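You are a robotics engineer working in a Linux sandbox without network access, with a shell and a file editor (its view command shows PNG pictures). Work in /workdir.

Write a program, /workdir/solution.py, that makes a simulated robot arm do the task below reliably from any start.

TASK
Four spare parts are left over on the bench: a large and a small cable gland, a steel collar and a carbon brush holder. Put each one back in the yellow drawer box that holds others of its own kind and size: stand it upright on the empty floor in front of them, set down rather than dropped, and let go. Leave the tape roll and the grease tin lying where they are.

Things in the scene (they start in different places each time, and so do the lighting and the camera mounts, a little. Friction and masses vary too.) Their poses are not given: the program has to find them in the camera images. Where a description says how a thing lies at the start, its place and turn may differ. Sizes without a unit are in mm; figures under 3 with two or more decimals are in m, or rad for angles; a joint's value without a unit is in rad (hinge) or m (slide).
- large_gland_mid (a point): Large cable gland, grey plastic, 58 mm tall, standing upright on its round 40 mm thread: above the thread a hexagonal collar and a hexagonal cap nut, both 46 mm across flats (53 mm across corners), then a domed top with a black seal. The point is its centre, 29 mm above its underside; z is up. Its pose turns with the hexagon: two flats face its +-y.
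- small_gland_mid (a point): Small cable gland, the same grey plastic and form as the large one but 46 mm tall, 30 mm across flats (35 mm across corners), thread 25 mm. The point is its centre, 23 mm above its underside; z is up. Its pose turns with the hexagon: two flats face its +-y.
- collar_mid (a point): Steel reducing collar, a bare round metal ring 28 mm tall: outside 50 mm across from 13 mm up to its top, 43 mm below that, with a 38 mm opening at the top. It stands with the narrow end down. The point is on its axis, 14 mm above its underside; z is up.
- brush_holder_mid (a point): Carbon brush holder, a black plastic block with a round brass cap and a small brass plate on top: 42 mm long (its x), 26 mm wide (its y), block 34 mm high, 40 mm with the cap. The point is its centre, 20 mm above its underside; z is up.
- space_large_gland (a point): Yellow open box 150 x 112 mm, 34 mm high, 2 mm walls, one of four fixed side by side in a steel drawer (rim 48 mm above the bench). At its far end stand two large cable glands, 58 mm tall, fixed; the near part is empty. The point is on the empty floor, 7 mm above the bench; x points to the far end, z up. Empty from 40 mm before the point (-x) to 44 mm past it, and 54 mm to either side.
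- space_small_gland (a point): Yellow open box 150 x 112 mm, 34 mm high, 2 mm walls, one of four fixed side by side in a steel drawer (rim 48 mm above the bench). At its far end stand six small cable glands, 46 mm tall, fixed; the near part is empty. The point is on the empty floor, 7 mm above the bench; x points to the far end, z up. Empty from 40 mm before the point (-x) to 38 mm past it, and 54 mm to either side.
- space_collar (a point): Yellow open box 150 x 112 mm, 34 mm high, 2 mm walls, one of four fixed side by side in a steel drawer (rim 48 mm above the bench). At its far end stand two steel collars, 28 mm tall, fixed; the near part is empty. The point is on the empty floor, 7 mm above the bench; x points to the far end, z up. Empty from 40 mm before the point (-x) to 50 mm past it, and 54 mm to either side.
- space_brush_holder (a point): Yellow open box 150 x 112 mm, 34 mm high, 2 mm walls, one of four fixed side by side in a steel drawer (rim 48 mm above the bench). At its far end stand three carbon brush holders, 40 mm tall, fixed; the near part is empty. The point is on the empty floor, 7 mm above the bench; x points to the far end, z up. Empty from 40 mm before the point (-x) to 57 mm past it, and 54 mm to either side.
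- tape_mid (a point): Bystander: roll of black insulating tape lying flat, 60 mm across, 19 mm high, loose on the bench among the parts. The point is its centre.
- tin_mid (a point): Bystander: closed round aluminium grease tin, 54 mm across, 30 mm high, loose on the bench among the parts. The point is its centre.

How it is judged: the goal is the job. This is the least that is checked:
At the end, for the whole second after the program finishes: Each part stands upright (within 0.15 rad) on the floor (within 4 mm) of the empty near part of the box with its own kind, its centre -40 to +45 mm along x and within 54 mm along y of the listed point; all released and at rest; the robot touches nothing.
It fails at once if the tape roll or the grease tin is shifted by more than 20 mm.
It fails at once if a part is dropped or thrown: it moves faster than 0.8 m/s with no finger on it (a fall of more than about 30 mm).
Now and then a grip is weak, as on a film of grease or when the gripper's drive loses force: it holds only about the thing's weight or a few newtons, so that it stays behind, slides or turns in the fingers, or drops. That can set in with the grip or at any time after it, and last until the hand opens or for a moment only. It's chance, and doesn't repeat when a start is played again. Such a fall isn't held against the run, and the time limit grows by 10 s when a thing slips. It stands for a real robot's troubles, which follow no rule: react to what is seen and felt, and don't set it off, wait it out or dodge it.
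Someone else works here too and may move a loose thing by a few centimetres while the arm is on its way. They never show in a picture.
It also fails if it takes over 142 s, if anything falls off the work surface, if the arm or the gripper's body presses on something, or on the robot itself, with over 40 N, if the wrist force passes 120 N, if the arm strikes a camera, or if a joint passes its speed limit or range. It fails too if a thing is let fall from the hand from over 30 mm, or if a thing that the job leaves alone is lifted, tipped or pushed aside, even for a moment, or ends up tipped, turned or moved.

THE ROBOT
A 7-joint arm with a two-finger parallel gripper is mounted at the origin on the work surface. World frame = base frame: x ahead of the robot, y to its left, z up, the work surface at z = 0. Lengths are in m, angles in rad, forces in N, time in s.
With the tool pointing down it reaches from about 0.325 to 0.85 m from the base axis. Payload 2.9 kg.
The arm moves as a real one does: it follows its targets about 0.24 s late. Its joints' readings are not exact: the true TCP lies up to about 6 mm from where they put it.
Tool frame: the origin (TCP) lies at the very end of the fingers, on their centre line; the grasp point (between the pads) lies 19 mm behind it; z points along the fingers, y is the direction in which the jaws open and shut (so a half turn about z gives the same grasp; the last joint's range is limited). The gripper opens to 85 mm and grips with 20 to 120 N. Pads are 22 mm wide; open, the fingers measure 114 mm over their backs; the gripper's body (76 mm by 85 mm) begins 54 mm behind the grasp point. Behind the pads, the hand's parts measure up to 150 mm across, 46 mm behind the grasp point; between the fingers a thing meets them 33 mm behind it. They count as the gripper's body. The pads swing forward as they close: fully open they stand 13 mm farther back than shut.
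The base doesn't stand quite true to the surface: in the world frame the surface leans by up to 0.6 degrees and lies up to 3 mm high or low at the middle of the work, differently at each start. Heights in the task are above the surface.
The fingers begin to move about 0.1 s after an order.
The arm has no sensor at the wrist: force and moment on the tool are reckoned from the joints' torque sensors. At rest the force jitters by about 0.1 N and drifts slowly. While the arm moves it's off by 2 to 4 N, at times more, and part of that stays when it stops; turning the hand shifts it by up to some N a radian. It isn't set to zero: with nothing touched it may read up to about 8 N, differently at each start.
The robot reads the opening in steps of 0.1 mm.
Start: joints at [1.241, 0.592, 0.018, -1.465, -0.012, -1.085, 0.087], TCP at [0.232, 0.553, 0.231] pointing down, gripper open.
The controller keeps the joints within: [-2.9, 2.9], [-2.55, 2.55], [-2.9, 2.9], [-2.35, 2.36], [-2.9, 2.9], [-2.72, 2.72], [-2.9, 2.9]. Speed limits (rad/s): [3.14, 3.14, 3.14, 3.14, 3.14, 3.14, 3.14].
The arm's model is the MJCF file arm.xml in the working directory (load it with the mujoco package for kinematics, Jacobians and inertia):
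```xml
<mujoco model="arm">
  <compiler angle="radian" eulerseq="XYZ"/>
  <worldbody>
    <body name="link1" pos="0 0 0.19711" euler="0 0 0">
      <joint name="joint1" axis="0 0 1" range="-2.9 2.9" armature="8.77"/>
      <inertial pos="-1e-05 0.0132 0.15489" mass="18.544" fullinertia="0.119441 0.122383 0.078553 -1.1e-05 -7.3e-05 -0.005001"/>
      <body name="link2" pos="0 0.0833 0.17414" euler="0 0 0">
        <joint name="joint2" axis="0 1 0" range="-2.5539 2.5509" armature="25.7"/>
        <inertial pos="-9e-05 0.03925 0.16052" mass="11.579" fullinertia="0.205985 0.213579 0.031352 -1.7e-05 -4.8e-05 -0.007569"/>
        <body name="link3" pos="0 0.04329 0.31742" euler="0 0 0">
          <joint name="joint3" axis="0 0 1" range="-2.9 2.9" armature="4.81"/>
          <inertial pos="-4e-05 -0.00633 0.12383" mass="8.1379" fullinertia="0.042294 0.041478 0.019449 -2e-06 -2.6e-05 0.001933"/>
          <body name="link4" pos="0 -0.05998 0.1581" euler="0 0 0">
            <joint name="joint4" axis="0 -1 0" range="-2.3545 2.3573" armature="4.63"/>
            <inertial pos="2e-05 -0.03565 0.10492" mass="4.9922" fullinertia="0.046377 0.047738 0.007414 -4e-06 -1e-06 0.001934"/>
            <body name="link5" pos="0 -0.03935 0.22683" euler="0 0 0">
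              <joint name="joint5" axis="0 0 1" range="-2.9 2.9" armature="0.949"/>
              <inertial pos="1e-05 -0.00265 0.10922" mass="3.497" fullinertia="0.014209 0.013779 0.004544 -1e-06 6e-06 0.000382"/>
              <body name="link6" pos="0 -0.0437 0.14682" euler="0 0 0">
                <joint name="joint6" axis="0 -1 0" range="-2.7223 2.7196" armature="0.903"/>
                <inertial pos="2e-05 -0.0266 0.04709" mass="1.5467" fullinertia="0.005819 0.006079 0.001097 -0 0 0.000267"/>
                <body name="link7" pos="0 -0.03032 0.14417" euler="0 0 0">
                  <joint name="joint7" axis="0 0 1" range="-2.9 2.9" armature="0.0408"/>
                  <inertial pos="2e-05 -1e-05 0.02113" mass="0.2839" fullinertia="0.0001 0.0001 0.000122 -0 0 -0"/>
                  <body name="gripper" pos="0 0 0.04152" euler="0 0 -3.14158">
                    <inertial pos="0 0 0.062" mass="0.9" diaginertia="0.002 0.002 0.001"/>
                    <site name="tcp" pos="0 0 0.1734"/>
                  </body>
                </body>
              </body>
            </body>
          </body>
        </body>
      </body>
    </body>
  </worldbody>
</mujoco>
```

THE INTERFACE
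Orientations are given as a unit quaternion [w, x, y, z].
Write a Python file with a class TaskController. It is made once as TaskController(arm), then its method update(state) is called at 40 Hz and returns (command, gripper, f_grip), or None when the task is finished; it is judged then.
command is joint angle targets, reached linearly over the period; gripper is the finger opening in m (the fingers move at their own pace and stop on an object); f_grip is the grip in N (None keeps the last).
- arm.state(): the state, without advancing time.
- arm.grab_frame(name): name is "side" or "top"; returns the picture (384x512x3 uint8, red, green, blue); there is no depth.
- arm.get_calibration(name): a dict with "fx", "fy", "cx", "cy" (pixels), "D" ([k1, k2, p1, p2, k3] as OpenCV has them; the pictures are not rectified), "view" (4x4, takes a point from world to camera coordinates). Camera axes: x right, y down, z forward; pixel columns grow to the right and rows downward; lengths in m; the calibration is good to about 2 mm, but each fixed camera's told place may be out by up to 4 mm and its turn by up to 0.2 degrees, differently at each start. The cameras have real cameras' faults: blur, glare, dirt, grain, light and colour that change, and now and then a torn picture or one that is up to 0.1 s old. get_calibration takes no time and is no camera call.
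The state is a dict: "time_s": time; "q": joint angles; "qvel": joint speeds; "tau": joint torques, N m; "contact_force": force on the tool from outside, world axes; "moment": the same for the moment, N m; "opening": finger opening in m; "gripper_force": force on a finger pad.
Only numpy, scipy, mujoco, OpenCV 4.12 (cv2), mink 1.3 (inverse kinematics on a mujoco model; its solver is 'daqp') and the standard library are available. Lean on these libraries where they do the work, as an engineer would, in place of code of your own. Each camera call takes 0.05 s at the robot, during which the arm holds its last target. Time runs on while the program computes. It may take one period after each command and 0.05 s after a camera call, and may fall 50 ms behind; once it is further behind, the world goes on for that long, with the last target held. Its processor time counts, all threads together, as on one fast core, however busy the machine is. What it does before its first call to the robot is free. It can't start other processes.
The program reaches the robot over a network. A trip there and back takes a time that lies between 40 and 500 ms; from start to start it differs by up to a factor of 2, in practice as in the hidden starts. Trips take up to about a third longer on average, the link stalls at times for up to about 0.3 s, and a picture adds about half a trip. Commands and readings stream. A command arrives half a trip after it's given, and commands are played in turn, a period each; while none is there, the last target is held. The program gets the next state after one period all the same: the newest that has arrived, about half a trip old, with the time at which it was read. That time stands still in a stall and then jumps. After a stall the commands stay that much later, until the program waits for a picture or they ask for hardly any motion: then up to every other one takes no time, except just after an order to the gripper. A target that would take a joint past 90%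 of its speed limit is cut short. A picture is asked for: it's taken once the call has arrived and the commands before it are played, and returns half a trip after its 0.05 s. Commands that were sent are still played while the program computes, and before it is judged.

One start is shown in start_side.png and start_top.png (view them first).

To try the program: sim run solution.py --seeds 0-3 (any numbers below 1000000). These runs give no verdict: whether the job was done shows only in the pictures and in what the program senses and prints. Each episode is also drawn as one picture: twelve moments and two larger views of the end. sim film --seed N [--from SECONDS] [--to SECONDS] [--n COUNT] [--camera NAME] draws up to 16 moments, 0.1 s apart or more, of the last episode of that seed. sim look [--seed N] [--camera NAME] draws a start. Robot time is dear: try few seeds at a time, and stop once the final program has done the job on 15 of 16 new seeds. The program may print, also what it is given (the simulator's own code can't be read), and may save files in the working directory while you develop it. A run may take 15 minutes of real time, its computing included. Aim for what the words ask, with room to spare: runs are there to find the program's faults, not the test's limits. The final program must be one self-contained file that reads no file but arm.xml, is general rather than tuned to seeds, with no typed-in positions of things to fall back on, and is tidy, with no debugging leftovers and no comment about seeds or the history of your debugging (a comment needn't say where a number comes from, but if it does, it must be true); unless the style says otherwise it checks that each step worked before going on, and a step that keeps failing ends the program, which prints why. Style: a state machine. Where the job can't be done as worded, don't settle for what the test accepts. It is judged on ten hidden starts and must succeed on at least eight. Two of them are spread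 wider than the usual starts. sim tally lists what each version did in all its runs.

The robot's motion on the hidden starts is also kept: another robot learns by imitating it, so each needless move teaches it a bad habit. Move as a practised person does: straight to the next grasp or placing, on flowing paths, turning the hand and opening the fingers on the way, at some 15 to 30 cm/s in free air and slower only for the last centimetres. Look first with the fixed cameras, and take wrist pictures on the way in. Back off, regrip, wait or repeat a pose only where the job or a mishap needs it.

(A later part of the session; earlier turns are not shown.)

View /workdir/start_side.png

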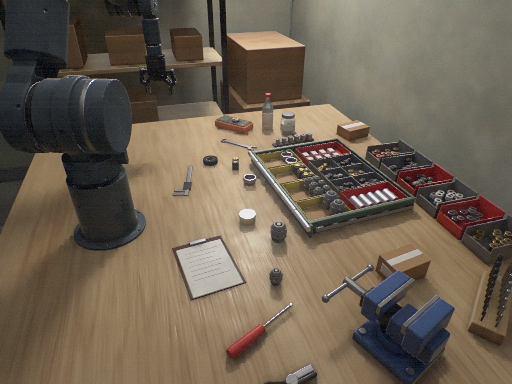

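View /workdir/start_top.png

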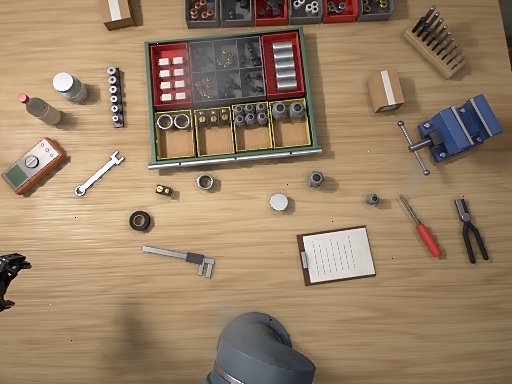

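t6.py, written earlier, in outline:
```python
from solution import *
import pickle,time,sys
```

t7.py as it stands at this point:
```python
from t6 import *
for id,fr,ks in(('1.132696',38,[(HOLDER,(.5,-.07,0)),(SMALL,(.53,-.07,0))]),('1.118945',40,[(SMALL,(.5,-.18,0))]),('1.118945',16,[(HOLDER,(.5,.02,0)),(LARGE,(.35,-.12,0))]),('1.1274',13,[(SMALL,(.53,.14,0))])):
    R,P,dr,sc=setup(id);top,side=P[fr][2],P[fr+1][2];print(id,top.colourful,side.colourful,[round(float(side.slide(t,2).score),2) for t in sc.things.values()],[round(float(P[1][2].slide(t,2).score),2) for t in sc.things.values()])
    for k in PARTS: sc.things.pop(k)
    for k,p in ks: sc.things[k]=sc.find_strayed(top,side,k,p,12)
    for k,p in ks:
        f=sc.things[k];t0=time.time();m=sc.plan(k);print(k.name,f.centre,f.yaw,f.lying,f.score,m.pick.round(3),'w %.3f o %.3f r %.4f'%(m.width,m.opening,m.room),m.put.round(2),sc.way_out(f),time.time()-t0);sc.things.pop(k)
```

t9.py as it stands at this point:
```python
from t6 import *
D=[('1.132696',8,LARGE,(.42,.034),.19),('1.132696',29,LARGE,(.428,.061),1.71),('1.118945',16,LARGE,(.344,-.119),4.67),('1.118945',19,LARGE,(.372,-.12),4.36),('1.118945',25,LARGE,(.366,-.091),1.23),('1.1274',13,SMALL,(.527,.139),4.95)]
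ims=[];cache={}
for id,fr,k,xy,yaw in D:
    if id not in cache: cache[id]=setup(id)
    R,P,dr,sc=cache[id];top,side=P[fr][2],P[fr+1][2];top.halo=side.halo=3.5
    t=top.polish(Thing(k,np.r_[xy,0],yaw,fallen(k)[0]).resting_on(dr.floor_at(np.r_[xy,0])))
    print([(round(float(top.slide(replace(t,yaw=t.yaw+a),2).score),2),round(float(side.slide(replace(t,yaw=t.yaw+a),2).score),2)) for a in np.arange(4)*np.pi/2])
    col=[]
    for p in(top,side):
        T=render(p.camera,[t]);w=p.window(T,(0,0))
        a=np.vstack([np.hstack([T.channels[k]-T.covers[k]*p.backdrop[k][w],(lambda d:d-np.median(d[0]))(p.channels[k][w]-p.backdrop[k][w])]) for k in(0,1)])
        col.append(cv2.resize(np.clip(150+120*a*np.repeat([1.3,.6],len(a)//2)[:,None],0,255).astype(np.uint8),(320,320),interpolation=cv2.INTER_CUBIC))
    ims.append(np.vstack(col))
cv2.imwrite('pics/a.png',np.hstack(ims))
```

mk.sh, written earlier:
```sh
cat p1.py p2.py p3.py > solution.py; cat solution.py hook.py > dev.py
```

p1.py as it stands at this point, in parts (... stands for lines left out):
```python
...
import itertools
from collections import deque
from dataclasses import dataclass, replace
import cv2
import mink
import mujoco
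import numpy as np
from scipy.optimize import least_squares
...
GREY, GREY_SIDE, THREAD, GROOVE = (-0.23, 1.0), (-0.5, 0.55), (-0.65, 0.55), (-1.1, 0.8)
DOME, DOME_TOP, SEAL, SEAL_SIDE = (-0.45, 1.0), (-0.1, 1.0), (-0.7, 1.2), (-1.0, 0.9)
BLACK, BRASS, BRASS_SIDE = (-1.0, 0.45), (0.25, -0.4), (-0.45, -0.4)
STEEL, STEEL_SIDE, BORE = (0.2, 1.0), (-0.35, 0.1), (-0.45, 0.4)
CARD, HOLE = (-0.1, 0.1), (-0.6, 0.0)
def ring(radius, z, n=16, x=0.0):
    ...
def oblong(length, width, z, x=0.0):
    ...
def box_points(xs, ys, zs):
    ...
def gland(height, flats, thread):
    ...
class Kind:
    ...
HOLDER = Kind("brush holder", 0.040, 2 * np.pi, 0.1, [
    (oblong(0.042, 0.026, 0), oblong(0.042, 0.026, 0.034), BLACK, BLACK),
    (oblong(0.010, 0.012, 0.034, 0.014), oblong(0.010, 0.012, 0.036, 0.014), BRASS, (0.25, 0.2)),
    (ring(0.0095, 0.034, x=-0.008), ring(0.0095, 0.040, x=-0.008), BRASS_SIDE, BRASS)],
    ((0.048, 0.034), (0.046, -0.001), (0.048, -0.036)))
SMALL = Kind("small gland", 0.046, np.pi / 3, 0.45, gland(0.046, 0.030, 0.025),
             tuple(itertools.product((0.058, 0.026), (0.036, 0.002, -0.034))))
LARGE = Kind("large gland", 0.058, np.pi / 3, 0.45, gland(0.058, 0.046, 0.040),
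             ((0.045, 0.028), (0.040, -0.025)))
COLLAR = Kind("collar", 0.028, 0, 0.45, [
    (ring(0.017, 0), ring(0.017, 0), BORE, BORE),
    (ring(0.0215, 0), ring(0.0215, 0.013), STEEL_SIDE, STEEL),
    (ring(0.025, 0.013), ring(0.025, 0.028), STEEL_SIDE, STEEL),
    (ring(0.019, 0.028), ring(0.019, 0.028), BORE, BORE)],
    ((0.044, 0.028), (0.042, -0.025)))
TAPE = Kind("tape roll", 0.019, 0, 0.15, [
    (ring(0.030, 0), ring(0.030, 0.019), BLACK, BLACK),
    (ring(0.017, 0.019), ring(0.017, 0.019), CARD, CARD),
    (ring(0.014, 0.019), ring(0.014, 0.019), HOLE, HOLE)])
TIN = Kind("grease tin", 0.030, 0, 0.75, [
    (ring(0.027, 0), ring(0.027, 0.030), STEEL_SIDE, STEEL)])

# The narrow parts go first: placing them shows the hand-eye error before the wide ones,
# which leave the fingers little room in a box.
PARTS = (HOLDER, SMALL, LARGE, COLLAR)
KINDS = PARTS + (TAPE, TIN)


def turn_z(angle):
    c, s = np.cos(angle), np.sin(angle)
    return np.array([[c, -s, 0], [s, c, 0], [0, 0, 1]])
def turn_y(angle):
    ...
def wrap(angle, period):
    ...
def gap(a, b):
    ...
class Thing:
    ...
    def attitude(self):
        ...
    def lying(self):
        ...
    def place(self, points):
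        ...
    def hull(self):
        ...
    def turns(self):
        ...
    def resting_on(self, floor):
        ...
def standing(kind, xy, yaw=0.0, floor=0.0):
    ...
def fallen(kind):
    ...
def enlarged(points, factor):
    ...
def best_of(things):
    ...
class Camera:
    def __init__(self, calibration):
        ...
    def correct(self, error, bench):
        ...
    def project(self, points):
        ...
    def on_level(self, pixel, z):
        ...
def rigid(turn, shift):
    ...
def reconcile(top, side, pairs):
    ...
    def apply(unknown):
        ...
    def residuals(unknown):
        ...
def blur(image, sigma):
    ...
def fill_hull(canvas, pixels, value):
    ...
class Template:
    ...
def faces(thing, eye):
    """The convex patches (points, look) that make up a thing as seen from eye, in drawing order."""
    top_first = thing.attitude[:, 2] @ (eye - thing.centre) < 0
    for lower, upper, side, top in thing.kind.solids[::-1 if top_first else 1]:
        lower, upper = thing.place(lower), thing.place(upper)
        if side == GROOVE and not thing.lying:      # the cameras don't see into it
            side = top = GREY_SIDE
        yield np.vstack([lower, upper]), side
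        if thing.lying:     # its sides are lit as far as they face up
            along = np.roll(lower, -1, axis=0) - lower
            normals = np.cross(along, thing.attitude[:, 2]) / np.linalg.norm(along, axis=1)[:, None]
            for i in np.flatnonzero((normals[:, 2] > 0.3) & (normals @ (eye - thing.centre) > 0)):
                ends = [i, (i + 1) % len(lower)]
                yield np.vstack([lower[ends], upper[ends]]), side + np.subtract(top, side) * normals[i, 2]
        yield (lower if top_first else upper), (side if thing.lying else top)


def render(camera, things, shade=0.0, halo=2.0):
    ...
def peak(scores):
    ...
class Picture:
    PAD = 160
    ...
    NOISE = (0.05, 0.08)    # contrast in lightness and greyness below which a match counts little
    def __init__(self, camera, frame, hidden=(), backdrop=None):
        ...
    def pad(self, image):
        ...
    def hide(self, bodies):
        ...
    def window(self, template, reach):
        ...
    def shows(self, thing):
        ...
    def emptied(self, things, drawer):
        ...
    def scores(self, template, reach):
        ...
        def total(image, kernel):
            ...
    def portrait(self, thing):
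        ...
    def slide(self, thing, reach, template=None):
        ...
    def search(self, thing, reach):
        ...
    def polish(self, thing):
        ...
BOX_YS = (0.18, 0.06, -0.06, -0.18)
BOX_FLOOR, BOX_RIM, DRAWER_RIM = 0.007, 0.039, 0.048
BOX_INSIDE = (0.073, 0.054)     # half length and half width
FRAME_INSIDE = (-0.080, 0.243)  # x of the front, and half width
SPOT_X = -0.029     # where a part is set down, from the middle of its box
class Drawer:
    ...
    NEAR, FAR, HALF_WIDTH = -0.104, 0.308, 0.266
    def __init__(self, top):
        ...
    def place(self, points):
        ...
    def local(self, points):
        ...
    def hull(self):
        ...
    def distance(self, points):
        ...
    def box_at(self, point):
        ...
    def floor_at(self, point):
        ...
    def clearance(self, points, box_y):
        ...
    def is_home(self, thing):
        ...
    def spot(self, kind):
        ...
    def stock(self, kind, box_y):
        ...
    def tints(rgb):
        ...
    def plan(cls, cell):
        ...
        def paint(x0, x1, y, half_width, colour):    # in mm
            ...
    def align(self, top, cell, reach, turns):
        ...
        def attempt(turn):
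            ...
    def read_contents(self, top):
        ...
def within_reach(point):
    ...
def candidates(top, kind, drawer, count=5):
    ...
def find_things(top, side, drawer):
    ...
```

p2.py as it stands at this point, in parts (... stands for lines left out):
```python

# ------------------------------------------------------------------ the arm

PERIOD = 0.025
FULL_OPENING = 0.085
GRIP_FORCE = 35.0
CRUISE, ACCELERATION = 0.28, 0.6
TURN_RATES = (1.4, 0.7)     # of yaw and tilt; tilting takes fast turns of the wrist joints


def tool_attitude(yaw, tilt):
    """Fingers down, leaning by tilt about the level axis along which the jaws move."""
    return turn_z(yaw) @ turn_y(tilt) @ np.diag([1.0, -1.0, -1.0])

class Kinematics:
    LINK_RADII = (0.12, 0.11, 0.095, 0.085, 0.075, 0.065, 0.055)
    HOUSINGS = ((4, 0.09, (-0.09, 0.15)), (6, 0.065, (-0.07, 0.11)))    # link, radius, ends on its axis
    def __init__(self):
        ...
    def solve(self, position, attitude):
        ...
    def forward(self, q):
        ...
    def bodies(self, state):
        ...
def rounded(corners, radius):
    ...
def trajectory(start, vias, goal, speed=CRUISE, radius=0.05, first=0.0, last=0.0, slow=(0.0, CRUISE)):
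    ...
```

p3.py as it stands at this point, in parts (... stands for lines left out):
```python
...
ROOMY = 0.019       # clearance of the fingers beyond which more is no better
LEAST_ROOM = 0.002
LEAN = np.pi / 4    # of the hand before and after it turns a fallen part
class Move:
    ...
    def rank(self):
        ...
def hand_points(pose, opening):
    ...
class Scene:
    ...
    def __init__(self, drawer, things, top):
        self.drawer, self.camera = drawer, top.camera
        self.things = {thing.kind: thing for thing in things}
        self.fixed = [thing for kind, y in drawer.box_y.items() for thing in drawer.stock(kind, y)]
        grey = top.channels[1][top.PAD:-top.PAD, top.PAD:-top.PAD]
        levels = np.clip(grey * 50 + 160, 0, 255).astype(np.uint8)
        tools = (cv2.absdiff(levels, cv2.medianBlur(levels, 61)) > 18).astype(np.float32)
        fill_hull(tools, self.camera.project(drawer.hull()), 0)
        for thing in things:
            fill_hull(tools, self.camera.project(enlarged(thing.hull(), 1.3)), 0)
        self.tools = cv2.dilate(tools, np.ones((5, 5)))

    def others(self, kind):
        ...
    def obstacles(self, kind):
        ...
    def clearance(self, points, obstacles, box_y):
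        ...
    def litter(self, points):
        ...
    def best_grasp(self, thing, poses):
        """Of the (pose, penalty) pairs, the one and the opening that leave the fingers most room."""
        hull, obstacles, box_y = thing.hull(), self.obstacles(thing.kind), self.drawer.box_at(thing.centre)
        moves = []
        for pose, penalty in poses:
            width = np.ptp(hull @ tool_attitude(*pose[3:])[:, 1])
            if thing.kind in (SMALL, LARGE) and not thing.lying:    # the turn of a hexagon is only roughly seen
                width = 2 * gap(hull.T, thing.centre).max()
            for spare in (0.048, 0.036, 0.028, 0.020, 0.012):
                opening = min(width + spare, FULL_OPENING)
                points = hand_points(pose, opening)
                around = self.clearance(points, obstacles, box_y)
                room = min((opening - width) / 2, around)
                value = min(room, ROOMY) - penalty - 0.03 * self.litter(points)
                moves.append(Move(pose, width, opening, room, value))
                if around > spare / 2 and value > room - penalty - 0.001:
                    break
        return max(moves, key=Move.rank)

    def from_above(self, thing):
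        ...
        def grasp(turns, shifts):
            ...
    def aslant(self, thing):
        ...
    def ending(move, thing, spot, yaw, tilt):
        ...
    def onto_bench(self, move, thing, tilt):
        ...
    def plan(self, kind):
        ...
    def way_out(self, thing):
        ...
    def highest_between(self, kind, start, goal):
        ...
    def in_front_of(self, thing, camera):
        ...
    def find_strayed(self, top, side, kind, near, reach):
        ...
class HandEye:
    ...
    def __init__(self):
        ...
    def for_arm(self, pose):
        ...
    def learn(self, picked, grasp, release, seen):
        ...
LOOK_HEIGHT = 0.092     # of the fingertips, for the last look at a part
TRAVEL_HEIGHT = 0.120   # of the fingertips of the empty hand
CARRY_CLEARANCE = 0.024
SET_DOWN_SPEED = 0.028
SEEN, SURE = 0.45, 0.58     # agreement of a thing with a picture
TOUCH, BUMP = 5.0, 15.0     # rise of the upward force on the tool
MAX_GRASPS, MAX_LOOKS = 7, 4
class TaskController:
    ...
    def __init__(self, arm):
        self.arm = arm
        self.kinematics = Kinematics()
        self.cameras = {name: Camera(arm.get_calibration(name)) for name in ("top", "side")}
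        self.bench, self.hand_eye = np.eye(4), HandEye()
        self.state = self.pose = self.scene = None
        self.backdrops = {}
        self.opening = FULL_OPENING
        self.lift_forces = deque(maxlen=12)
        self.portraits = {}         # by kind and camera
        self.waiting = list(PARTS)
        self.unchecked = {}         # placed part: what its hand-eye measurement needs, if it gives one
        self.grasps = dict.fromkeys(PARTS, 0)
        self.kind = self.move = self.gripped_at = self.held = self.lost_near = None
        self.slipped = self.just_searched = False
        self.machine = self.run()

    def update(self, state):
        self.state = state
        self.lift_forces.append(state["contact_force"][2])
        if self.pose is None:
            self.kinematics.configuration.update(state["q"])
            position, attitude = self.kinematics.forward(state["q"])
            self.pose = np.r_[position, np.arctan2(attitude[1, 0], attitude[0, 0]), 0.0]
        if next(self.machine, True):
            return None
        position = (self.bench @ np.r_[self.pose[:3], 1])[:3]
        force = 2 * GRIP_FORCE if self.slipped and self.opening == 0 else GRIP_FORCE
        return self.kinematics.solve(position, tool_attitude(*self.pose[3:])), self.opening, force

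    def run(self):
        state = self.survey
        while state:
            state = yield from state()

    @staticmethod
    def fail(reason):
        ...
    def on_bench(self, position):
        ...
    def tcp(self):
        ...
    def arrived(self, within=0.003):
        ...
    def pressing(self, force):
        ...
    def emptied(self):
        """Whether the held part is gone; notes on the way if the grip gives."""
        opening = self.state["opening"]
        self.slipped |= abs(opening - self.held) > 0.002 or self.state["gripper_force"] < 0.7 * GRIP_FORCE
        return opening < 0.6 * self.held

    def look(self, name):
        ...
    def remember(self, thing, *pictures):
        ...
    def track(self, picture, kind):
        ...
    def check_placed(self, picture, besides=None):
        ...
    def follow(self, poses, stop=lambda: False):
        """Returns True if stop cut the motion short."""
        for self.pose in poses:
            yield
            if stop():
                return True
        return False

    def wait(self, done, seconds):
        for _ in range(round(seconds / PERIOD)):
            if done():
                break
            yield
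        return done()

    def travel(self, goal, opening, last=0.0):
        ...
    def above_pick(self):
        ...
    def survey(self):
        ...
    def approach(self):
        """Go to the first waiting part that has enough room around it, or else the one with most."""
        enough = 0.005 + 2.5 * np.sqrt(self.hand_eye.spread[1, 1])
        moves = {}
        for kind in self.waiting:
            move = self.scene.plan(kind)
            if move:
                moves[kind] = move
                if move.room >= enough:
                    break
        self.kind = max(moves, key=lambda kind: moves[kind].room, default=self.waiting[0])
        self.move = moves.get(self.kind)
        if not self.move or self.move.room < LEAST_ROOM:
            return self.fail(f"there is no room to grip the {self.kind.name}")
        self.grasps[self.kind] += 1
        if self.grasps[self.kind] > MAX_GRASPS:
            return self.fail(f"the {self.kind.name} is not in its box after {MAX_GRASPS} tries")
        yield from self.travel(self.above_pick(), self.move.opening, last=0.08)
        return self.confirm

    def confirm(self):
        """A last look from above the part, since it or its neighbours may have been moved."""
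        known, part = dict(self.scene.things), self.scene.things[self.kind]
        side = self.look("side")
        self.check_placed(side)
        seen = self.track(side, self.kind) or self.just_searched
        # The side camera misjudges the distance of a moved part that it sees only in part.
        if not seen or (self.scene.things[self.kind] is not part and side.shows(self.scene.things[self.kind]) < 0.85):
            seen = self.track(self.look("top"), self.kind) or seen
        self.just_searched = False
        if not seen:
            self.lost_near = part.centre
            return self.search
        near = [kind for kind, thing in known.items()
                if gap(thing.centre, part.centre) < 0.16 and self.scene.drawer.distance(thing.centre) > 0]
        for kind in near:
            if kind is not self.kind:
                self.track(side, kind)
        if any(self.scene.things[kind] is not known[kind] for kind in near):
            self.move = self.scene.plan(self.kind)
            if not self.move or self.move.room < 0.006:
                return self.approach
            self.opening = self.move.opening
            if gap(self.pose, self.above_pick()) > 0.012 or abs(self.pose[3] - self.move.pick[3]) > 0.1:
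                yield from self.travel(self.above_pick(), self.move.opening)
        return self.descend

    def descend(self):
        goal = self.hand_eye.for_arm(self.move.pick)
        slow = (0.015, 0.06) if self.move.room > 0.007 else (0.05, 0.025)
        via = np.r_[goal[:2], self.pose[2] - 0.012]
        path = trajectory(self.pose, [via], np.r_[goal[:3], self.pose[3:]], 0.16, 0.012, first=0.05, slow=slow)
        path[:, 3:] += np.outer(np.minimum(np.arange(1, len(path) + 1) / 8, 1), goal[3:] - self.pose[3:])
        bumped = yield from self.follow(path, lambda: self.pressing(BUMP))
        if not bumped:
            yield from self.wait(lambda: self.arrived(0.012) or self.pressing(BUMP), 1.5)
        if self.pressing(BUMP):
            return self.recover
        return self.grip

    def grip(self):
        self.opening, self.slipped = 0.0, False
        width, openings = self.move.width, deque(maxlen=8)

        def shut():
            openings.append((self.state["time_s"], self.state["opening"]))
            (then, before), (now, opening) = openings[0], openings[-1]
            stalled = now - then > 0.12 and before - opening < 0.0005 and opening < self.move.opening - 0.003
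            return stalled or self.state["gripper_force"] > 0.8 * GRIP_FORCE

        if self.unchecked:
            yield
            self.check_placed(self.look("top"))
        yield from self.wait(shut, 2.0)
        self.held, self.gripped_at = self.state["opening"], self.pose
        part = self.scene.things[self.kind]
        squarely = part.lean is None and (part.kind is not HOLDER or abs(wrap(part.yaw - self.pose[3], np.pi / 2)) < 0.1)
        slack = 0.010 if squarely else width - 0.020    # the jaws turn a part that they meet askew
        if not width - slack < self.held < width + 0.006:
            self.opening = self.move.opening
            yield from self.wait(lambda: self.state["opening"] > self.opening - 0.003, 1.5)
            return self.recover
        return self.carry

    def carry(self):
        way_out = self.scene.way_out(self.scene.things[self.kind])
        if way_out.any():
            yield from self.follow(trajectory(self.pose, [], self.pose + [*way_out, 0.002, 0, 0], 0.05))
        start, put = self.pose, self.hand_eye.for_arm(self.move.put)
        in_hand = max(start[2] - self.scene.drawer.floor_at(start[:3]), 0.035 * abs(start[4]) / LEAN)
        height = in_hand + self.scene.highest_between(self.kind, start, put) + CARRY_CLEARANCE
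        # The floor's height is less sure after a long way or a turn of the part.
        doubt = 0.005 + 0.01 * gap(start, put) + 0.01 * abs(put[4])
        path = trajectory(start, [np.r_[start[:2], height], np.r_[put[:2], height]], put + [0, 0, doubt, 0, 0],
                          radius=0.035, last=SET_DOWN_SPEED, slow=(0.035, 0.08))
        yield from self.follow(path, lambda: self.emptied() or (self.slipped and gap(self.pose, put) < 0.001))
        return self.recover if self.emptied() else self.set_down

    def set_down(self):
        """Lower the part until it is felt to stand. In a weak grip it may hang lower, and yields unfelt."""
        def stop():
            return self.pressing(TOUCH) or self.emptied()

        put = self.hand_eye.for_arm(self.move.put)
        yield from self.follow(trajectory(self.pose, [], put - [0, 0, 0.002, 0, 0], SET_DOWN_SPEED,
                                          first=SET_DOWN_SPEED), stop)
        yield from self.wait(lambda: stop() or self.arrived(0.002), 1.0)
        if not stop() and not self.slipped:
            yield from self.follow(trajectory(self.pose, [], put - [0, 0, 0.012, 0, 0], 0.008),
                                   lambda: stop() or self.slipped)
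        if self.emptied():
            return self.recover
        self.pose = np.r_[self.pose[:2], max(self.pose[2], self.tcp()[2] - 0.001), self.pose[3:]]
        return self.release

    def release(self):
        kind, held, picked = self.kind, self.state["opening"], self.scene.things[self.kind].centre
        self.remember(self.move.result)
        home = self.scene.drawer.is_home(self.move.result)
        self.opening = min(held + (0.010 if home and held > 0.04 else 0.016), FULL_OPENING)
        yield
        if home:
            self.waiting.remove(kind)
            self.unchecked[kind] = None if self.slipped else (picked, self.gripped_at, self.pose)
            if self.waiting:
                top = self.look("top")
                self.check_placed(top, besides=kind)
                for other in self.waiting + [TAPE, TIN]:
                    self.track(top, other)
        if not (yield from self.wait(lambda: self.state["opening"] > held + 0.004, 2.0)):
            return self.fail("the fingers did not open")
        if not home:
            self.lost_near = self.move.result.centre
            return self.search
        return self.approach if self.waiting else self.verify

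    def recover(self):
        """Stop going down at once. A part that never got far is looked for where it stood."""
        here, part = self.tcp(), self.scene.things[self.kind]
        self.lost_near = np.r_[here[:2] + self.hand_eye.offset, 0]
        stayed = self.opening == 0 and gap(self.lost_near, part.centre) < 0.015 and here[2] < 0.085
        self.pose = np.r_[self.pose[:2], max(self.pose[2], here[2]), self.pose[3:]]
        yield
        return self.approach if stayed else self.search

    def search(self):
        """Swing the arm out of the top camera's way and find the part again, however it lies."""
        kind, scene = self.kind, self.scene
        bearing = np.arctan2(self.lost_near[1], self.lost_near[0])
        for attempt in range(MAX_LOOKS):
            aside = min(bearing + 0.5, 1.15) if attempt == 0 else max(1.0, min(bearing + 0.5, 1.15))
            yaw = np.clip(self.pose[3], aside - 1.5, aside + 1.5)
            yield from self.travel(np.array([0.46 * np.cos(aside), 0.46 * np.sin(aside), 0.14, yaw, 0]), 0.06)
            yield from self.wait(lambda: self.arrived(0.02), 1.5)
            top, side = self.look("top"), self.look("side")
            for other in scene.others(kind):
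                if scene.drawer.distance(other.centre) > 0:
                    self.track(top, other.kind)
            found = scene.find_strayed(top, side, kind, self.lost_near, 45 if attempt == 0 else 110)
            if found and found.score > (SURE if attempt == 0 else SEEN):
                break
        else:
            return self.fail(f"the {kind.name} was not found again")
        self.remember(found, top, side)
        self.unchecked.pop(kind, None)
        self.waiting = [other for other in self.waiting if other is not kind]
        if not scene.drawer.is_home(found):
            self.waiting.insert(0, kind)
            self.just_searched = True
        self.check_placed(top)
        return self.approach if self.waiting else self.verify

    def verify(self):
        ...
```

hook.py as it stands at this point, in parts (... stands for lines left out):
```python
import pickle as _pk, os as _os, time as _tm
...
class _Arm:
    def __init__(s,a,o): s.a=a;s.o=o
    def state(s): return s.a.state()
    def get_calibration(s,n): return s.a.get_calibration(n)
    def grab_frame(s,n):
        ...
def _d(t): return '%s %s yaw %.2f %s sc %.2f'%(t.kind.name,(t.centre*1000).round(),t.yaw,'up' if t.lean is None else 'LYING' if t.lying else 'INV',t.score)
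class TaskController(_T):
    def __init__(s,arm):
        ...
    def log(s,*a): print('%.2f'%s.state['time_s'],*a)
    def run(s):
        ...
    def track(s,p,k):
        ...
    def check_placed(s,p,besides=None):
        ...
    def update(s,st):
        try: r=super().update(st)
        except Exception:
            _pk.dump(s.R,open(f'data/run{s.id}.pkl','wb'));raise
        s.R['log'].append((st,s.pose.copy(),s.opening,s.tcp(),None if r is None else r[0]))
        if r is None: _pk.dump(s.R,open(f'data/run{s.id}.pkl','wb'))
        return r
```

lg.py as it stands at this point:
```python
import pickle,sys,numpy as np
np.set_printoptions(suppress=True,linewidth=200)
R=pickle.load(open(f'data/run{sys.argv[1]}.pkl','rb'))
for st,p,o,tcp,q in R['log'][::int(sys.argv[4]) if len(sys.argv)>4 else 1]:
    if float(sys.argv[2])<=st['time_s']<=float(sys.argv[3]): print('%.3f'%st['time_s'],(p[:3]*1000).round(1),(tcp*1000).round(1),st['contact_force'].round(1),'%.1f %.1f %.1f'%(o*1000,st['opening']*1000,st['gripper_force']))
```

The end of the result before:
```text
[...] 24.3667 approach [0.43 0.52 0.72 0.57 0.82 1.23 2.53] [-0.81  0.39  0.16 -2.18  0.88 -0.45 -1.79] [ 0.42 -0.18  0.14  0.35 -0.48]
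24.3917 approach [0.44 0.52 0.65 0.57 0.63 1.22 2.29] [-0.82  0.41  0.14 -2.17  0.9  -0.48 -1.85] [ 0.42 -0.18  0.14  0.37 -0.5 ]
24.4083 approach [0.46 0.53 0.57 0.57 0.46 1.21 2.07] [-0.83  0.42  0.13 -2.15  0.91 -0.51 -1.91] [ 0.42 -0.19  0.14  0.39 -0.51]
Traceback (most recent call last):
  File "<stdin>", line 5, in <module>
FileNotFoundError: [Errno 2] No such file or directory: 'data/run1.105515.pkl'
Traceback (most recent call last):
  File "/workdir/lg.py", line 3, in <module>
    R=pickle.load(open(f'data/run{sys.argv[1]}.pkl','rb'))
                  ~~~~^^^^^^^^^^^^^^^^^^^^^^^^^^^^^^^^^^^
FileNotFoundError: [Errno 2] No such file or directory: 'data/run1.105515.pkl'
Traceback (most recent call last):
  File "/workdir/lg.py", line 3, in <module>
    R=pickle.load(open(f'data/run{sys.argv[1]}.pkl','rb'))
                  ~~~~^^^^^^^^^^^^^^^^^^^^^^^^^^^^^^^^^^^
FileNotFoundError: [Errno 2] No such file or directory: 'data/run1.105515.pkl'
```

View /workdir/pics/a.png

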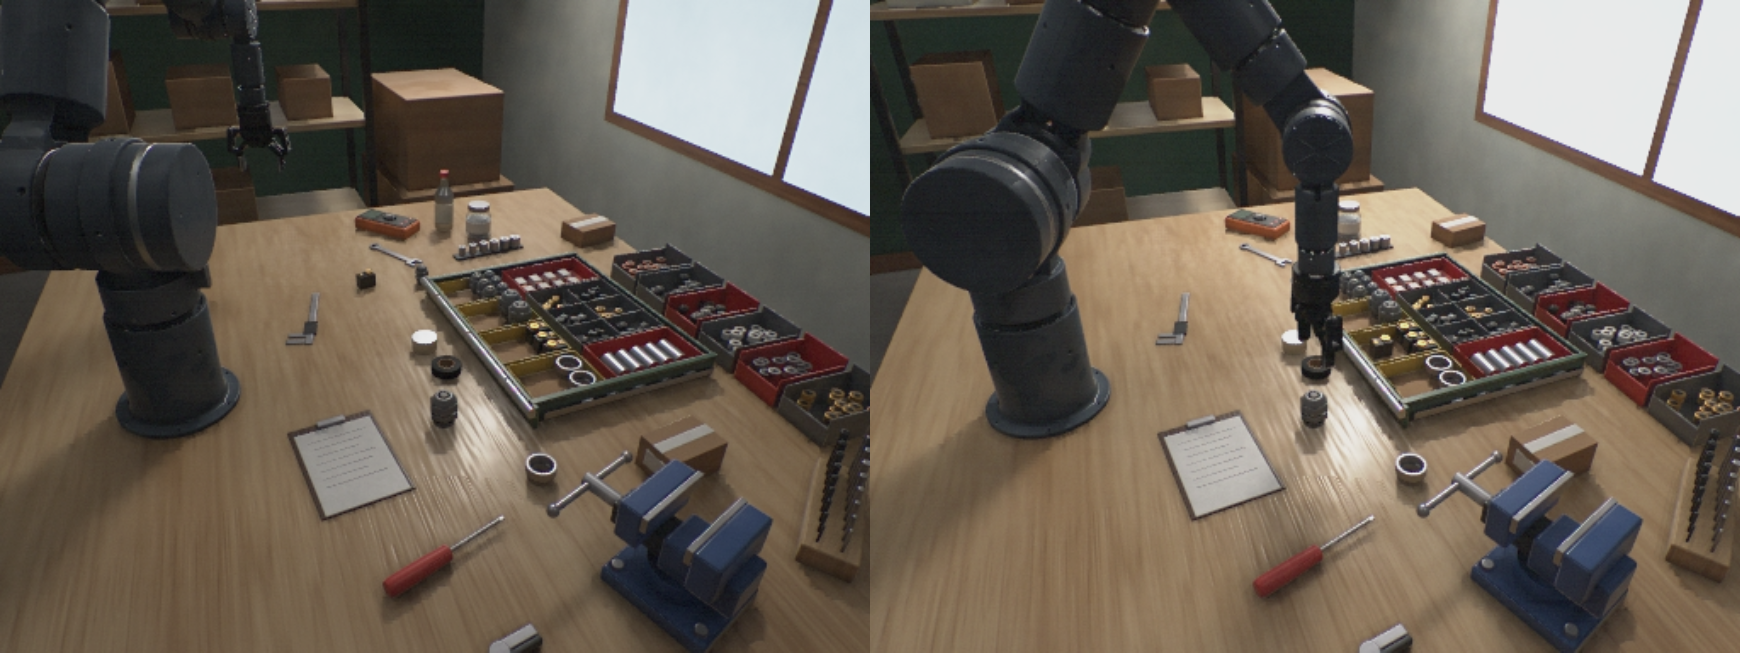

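```bash
cd /workdir; python3 - <<'E'
import pickle,cv2,numpy as np
rows=[]
R=pickle.load(open('data/run1.118945.pkl','rb'));F=R['frames']
rows.append(np.hstack([cv2.resize(F[i][2][b][...,::-1],None,fx=3,fy=3,interpolation=cv2.INTER_CUBIC) for i,b in((0,np.s_[110:250,100:300]),(26,np.s_[110:250,100:300]),(27,np.s_[130:270,170:370]))]))
for s in(6,7):
  im=cv2.imread(f'pics/film_26_{s}.png')[675:]
  rows.append(np.hstack([cv2.resize(im[110:250,200:500],None,fx=3,fy=3,interpolation=cv2.INTER_CUBIC),cv2.resize(im[160:300,800:1100],None,fx=3,fy=3,interpolation=cv2.INTER_CUBIC)]))
cv2.imwrite('pics/a.png',np.vstack(rows))
E
sim film --seed 7 --from 32 --to 33 --n 2 --camera top
```

View /workdir/pics/a.png

```text
picture: /workdir/pics/part_1_7.png
```

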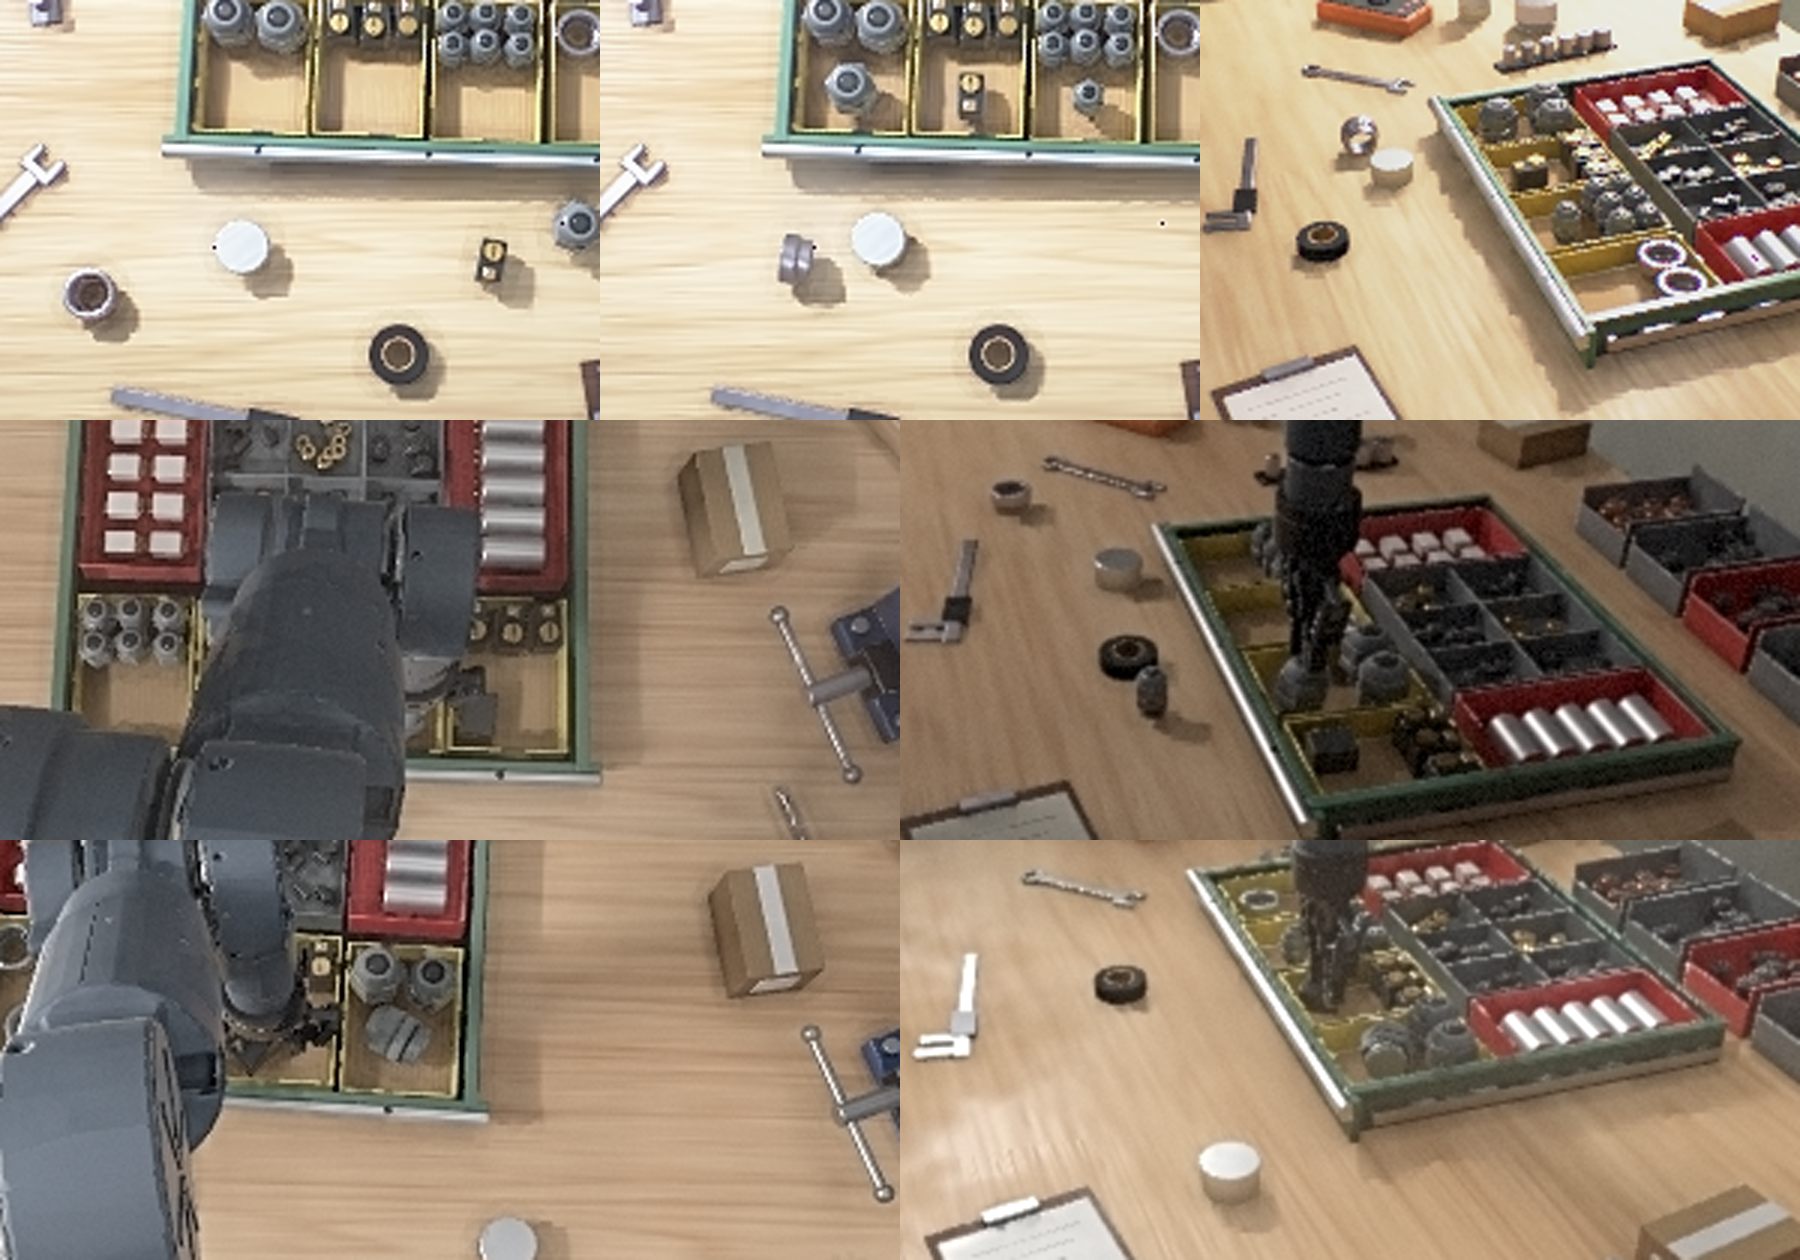

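```bash
cd /workdir; python3 -c "
import cv2
im=cv2.imread('pics/part_1_7.png');print(im.shape);h,w=im.shape[:2];w//=2 if w<1100 or h>300 else 4
cv2.imwrite('pics/a.png',cv2.resize(im[int(h*.2):int(h*.5),int(w*.35):int(w*.7)],None,fx=8,fy=8,interpolation=cv2.INTER_CUBIC))"
```

View /workdir/pics/a.png

```text
(450, 1200, 3)
```

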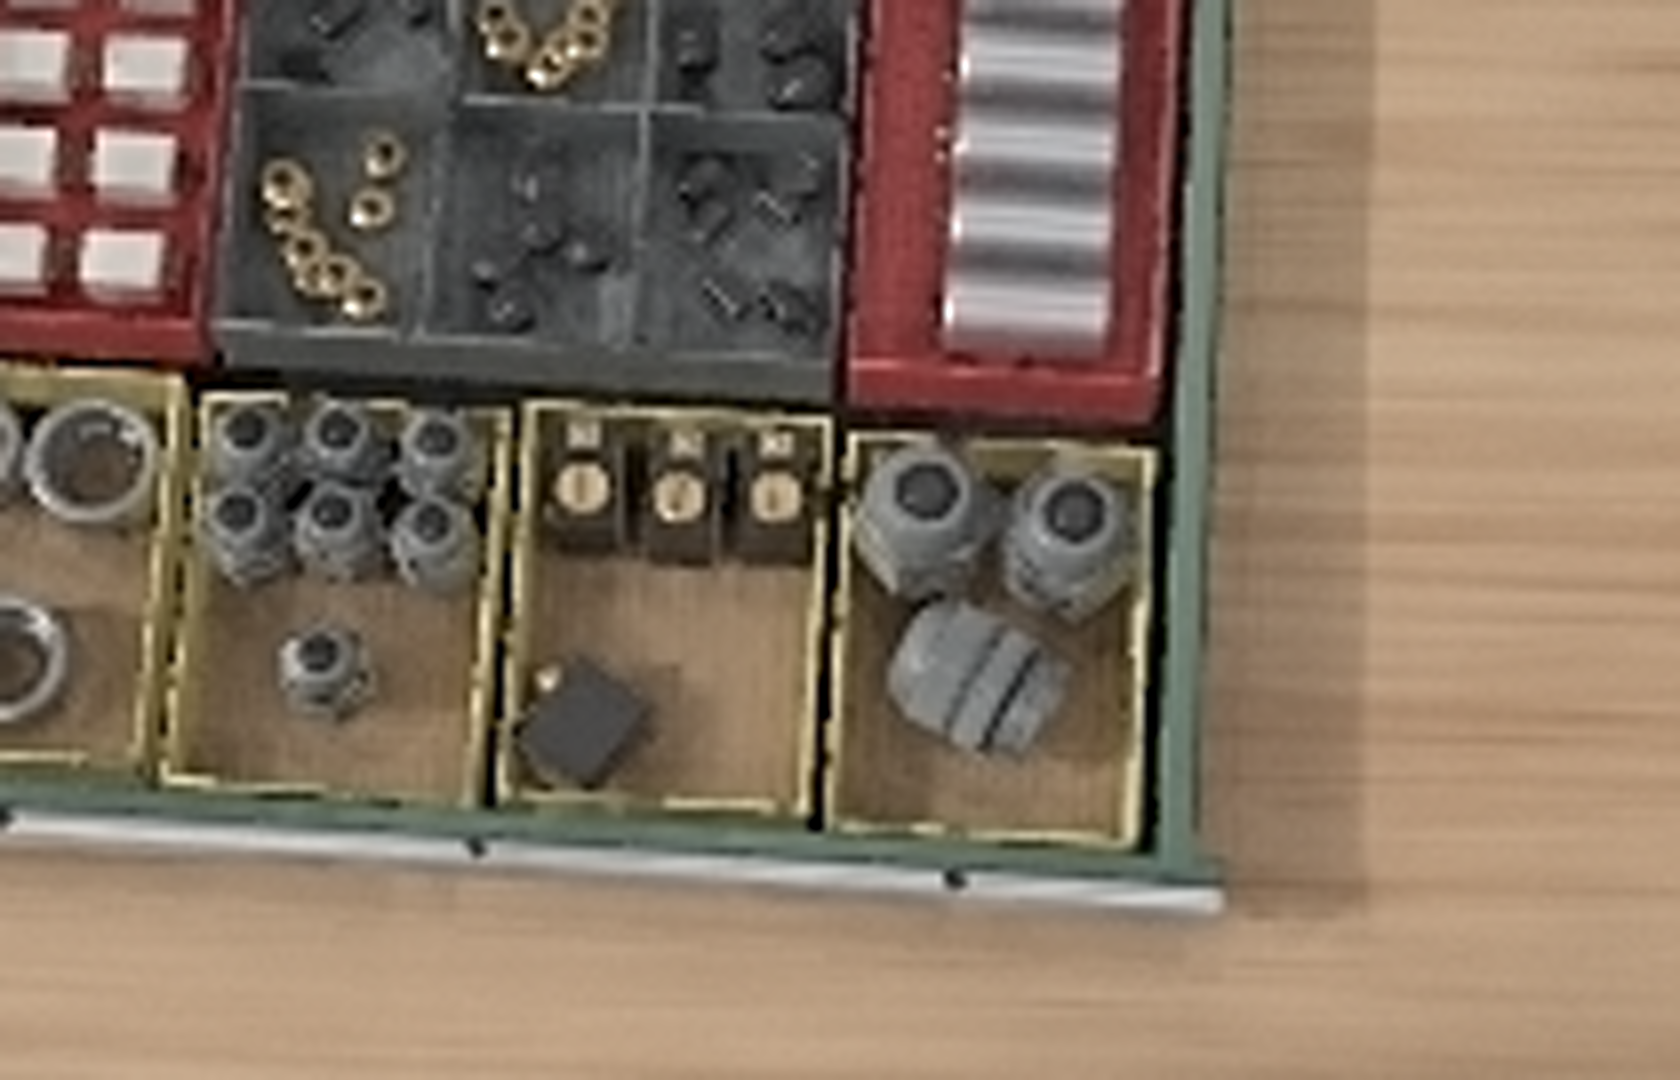

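```bash
cd /workdir; python3 - <<'E'
def rep(a,b):
    global s
    assert a in s,a
    s=s.replace(a,b)
s=open('p1.py').read()
rep('''            for i in np.flatnonzero(''','''            lit = np.array([min(top[0], GREY[0]), top[1]])
            for i in np.flatnonzero(''')
rep("side + np.subtract(top, side) * normals[i, 2]","side + (lit - side) * normals[i, 2]")
open('p1.py','w').write(s)
s=open('p2.py').read()
rep("TURN_RATES =","JOINT_SPEED = 2.0\nTURN_RATES =")
open('p2.py','w').write(s)
s=open('p3.py').read()
a=s.index("        if self.pose is None:");b=s.index("    def run(")
s=s[:a]+'''        if self.pose is None:
            self.command = state["q"]
            self.kinematics.configuration.update(self.command)
            position, attitude = self.kinematics.forward(self.command)
            self.pose = np.r_[position, np.arctan2(attitude[1, 0], attitude[0, 0]), 0.0]
        if not self.pending:
            if next(self.machine, True):
                return None
            joints = self.kinematics.solve((self.bench @ np.r_[self.pose[:3], 1])[:3], tool_attitude(*self.pose[3:]))
            periods = 1 + int(np.abs(joints - self.command).max() / (JOINT_SPEED * PERIOD))
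            self.pending.extend(np.linspace(self.command, joints, periods + 1)[1:])
        self.command = self.pending.popleft()
        force = 2 * GRIP_FORCE if self.slipped and self.opening == 0 else GRIP_FORCE
        return self.command, self.opening, force

'''+s[b:]
rep("        self.backdrops = {}\n","        self.command, self.pending = None, deque()     # joint targets: the last one, and those to come\n        self.backdrops = {}\n")
rep("return opening < 0.6 * self.held","return opening < 0.72 * self.held")
rep('''        yield from self.follow(path, lambda: self.emptied() or (self.slipped and gap(self.pose, put) < 0.001))
        return self.recover if self.emptied() else self.set_down
''','''        if (yield from self.follow(path, lambda: self.emptied() or (self.slipped and gap(self.pose, put) < 0.001))):
            self.halt()
        return self.recover if self.emptied() else self.set_down
''')
a=s.index("        put = self.hand_eye.for_arm(self.move.put)\n        yield from self.follow(trajectory(self.pose, [], put -");b=s.index("    def release")
s=s[:a]+'''        put, firm = self.hand_eye.for_arm(self.move.put), not self.slipped
        path = trajectory(self.pose, [], put - [0, 0, 0.002, 0, 0], SET_DOWN_SPEED, first=SET_DOWN_SPEED)
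        yield from self.follow(path, lambda: stop() or (firm and self.slipped))
        if firm and self.slipped and not stop():
            self.halt()
            return self.set_down
        yield from self.wait(lambda: stop() or self.arrived(0.002), 1.0)
        if not stop() and not self.slipped:
            yield from self.follow(trajectory(self.pose, [], put - [0, 0, 0.012, 0, 0], 0.008),
                                   lambda: stop() or self.slipped)
        self.halt()
        if self.emptied():
            return self.recover
        if not stop() and not self.slipped:
            yield from self.wait(stop, 0.5)
        if self.tcp()[2] > put[2] + 0.012 or not (stop() or self.slipped):
            self.slipped = True     # the floor was not where it should be, so the outcome is in doubt
        return self.release

'''+s[b:]
rep('''        if not stop() and not self.slipped:
            yield from self.wait(stop, 0.5)
        if self.tcp()[2] > put[2] + 0.012 or not (stop() or self.slipped):
            self.slipped = True     # the floor was not where it should be, so the outcome is in doubt
''','''        self.slipped |= abs(self.tcp()[2] - put[2]) > 0.008     # then the outcome is in doubt
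''')
rep('''    def wait(self''','''    def halt(self):
        """Take back the part of a descent that the lagging arm has yet to make."""
        self.pose = np.r_[self.pose[:2], max(self.pose[2], self.tcp()[2] - 0.001), self.pose[3:]]

    def wait(self''')
rep('''        self.pose = np.r_[self.pose[:2], max(self.pose[2], here[2]), self.pose[3:]]
        yield
''','''        self.halt()
        if not stayed:
            self.pose = self.pose + [0, 0, 0.01, 0, 0]
        yield
''')
rep('''        if self.pressing(BUMP):
            return self.recover''','''        if self.pressing(BUMP):
            self.scene.failed.append(self.move.pick)
            return self.recover''')
rep('''            self.opening = self.move.opening
            yield from self.wait(lambda: self.state["opening"] > self.opening - 0.003, 1.5)''','''            self.scene.failed.append(self.move.pick)
            self.opening = self.move.opening
            yield from self.wait(lambda: self.state["opening"] > self.opening - 0.003, 1.5)''')
rep("        self.fixed = [","        self.failed = []    # grasp poses that came to nothing\n        self.fixed = [")
rep('''        for pose, penalty in poses:
            width''','''        for pose, penalty in poses:
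            penalty += 0.02 * sum(gap(pose, old) < 0.012 and abs(wrap(pose[3] - old[3], np.pi)) < 0.3
                                  for old in self.failed)
            width''')
rep("slow = (0.015, 0.06) if self.move.room > 0.007 else (0.05, 0.025)",'''sure = self.move.room > 0.007 and self.scene.things[self.kind].lean is None
        slow = (0.015, 0.06) if sure else (0.05, 0.025)''')
rep('''        """Go to the first waiting part that has enough room around it, or else the one with most."""''','''        """Go to the nearest waiting part that has enough room around it, or else to the one with most.

        The brush holder goes first: it is the most forgiving, and once placed it shows the hand-eye error.
        """''')
rep("        for kind in self.waiting:\n            move = self","        for kind in sorted(self.waiting, key=lambda k: (k is not HOLDER, gap(self.scene.things[k].centre, self.pose))):\n            move = self")
rep("self.waiting.insert(0, kind)","self.waiting.append(kind)")
rep("self.just_searched = True","self.just_found = kind")
rep("or self.just_searched\n","or self.just_found is self.kind\n");rep("        self.just_searched = False\n","        self.just_found = None\n")
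rep("self.slipped = self.just_searched = False","self.slipped = False");rep("self.held = self.lost_near = None","self.held = self.lost_near = self.just_found = None")
open('p3.py','w').write(s)
s=open('p1.py').read()
rep('''# The narrow parts go first: placing them shows the hand-eye error before the wide ones,
# which leave the fingers little room in a box.
''','')
open('p1.py','w').write(s)
s=open('hook.py').read()
rep("if r is None: _pk","if r is None or (s.state['contact_force'][2]>50): _pk")
open('hook.py','w').write(s)
E
sh mk.sh; cat > t7.py <<'E'
from t6 import *
R,P,dr,sc=setup('1.118945');top,side=P[26][2],P[27][2]
for k in PARTS: sc.things[k]=top.search(standing(k,dr.spot(k),0,.007),5)
sc.things[TIN]=top.search(sc.things[TIN],20)
for r in(45,110):
    f=sc.find_strayed(top,side,COLLAR,(.46,.15,0),r);print(f and (f.centre,f.yaw,f.lying,f.score))
E
python3 t7.py; python3 t9.py 2>&1 | head -2; cat > pl.py <<'E'
import pickle,sys,numpy as np,cv2
R=pickle.load(open(f'data/run{sys.argv[1]}.pkl','rb'));L=R['log'];t=np.array([l[0]['time_s'] for l in L]);p=np.array([l[3] for l in L])
t,i=np.unique(t,return_index=True);T=np.arange(0,t[-1],.05);P=np.array([np.interp(T,t,p[i,k]) for k in range(3)]).T;v=np.linalg.norm(np.gradient(P,.05,axis=0),axis=1)
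im=np.full((420,1900,3),255,np.uint8);X=T*1900/T[-1]
for y,c in((v,(0,0,255)),(P[:,2],(255,0,0))): cv2.polylines(im,[np.c_[X,400-y*1100].astype(np.int32)],False,c)
for k,(tt,_,n) in enumerate(R['ev']): cv2.putText(im,n[:4],(int(tt*1900/T[-1]),15+12*(k%3)),0,.4,(0,0,0))
for y in(0,.1,.2,.3): cv2.line(im,(0,int(400-y*1100)),(1900,int(400-y*1100)),(200,200,200))
cv2.imwrite('pics/a.png',im)
E
python3 pl.py 1.155276
```

View /workdir/pics/a.png

```text
(array([0.42795404, 0.24279457, 0.025     ]), np.float64(1.568133208154503), np.True_, np.float32(0.575089))
(array([0.42795402, 0.24279456, 0.025     ]), np.float64(1.568133208154503), np.True_, np.float32(0.575089))
[(-0.0, 0.0), (-0.03, 0.0), (-0.02, 0.0), (-0.03, 0.0)]
Traceback (most recent call last):
```

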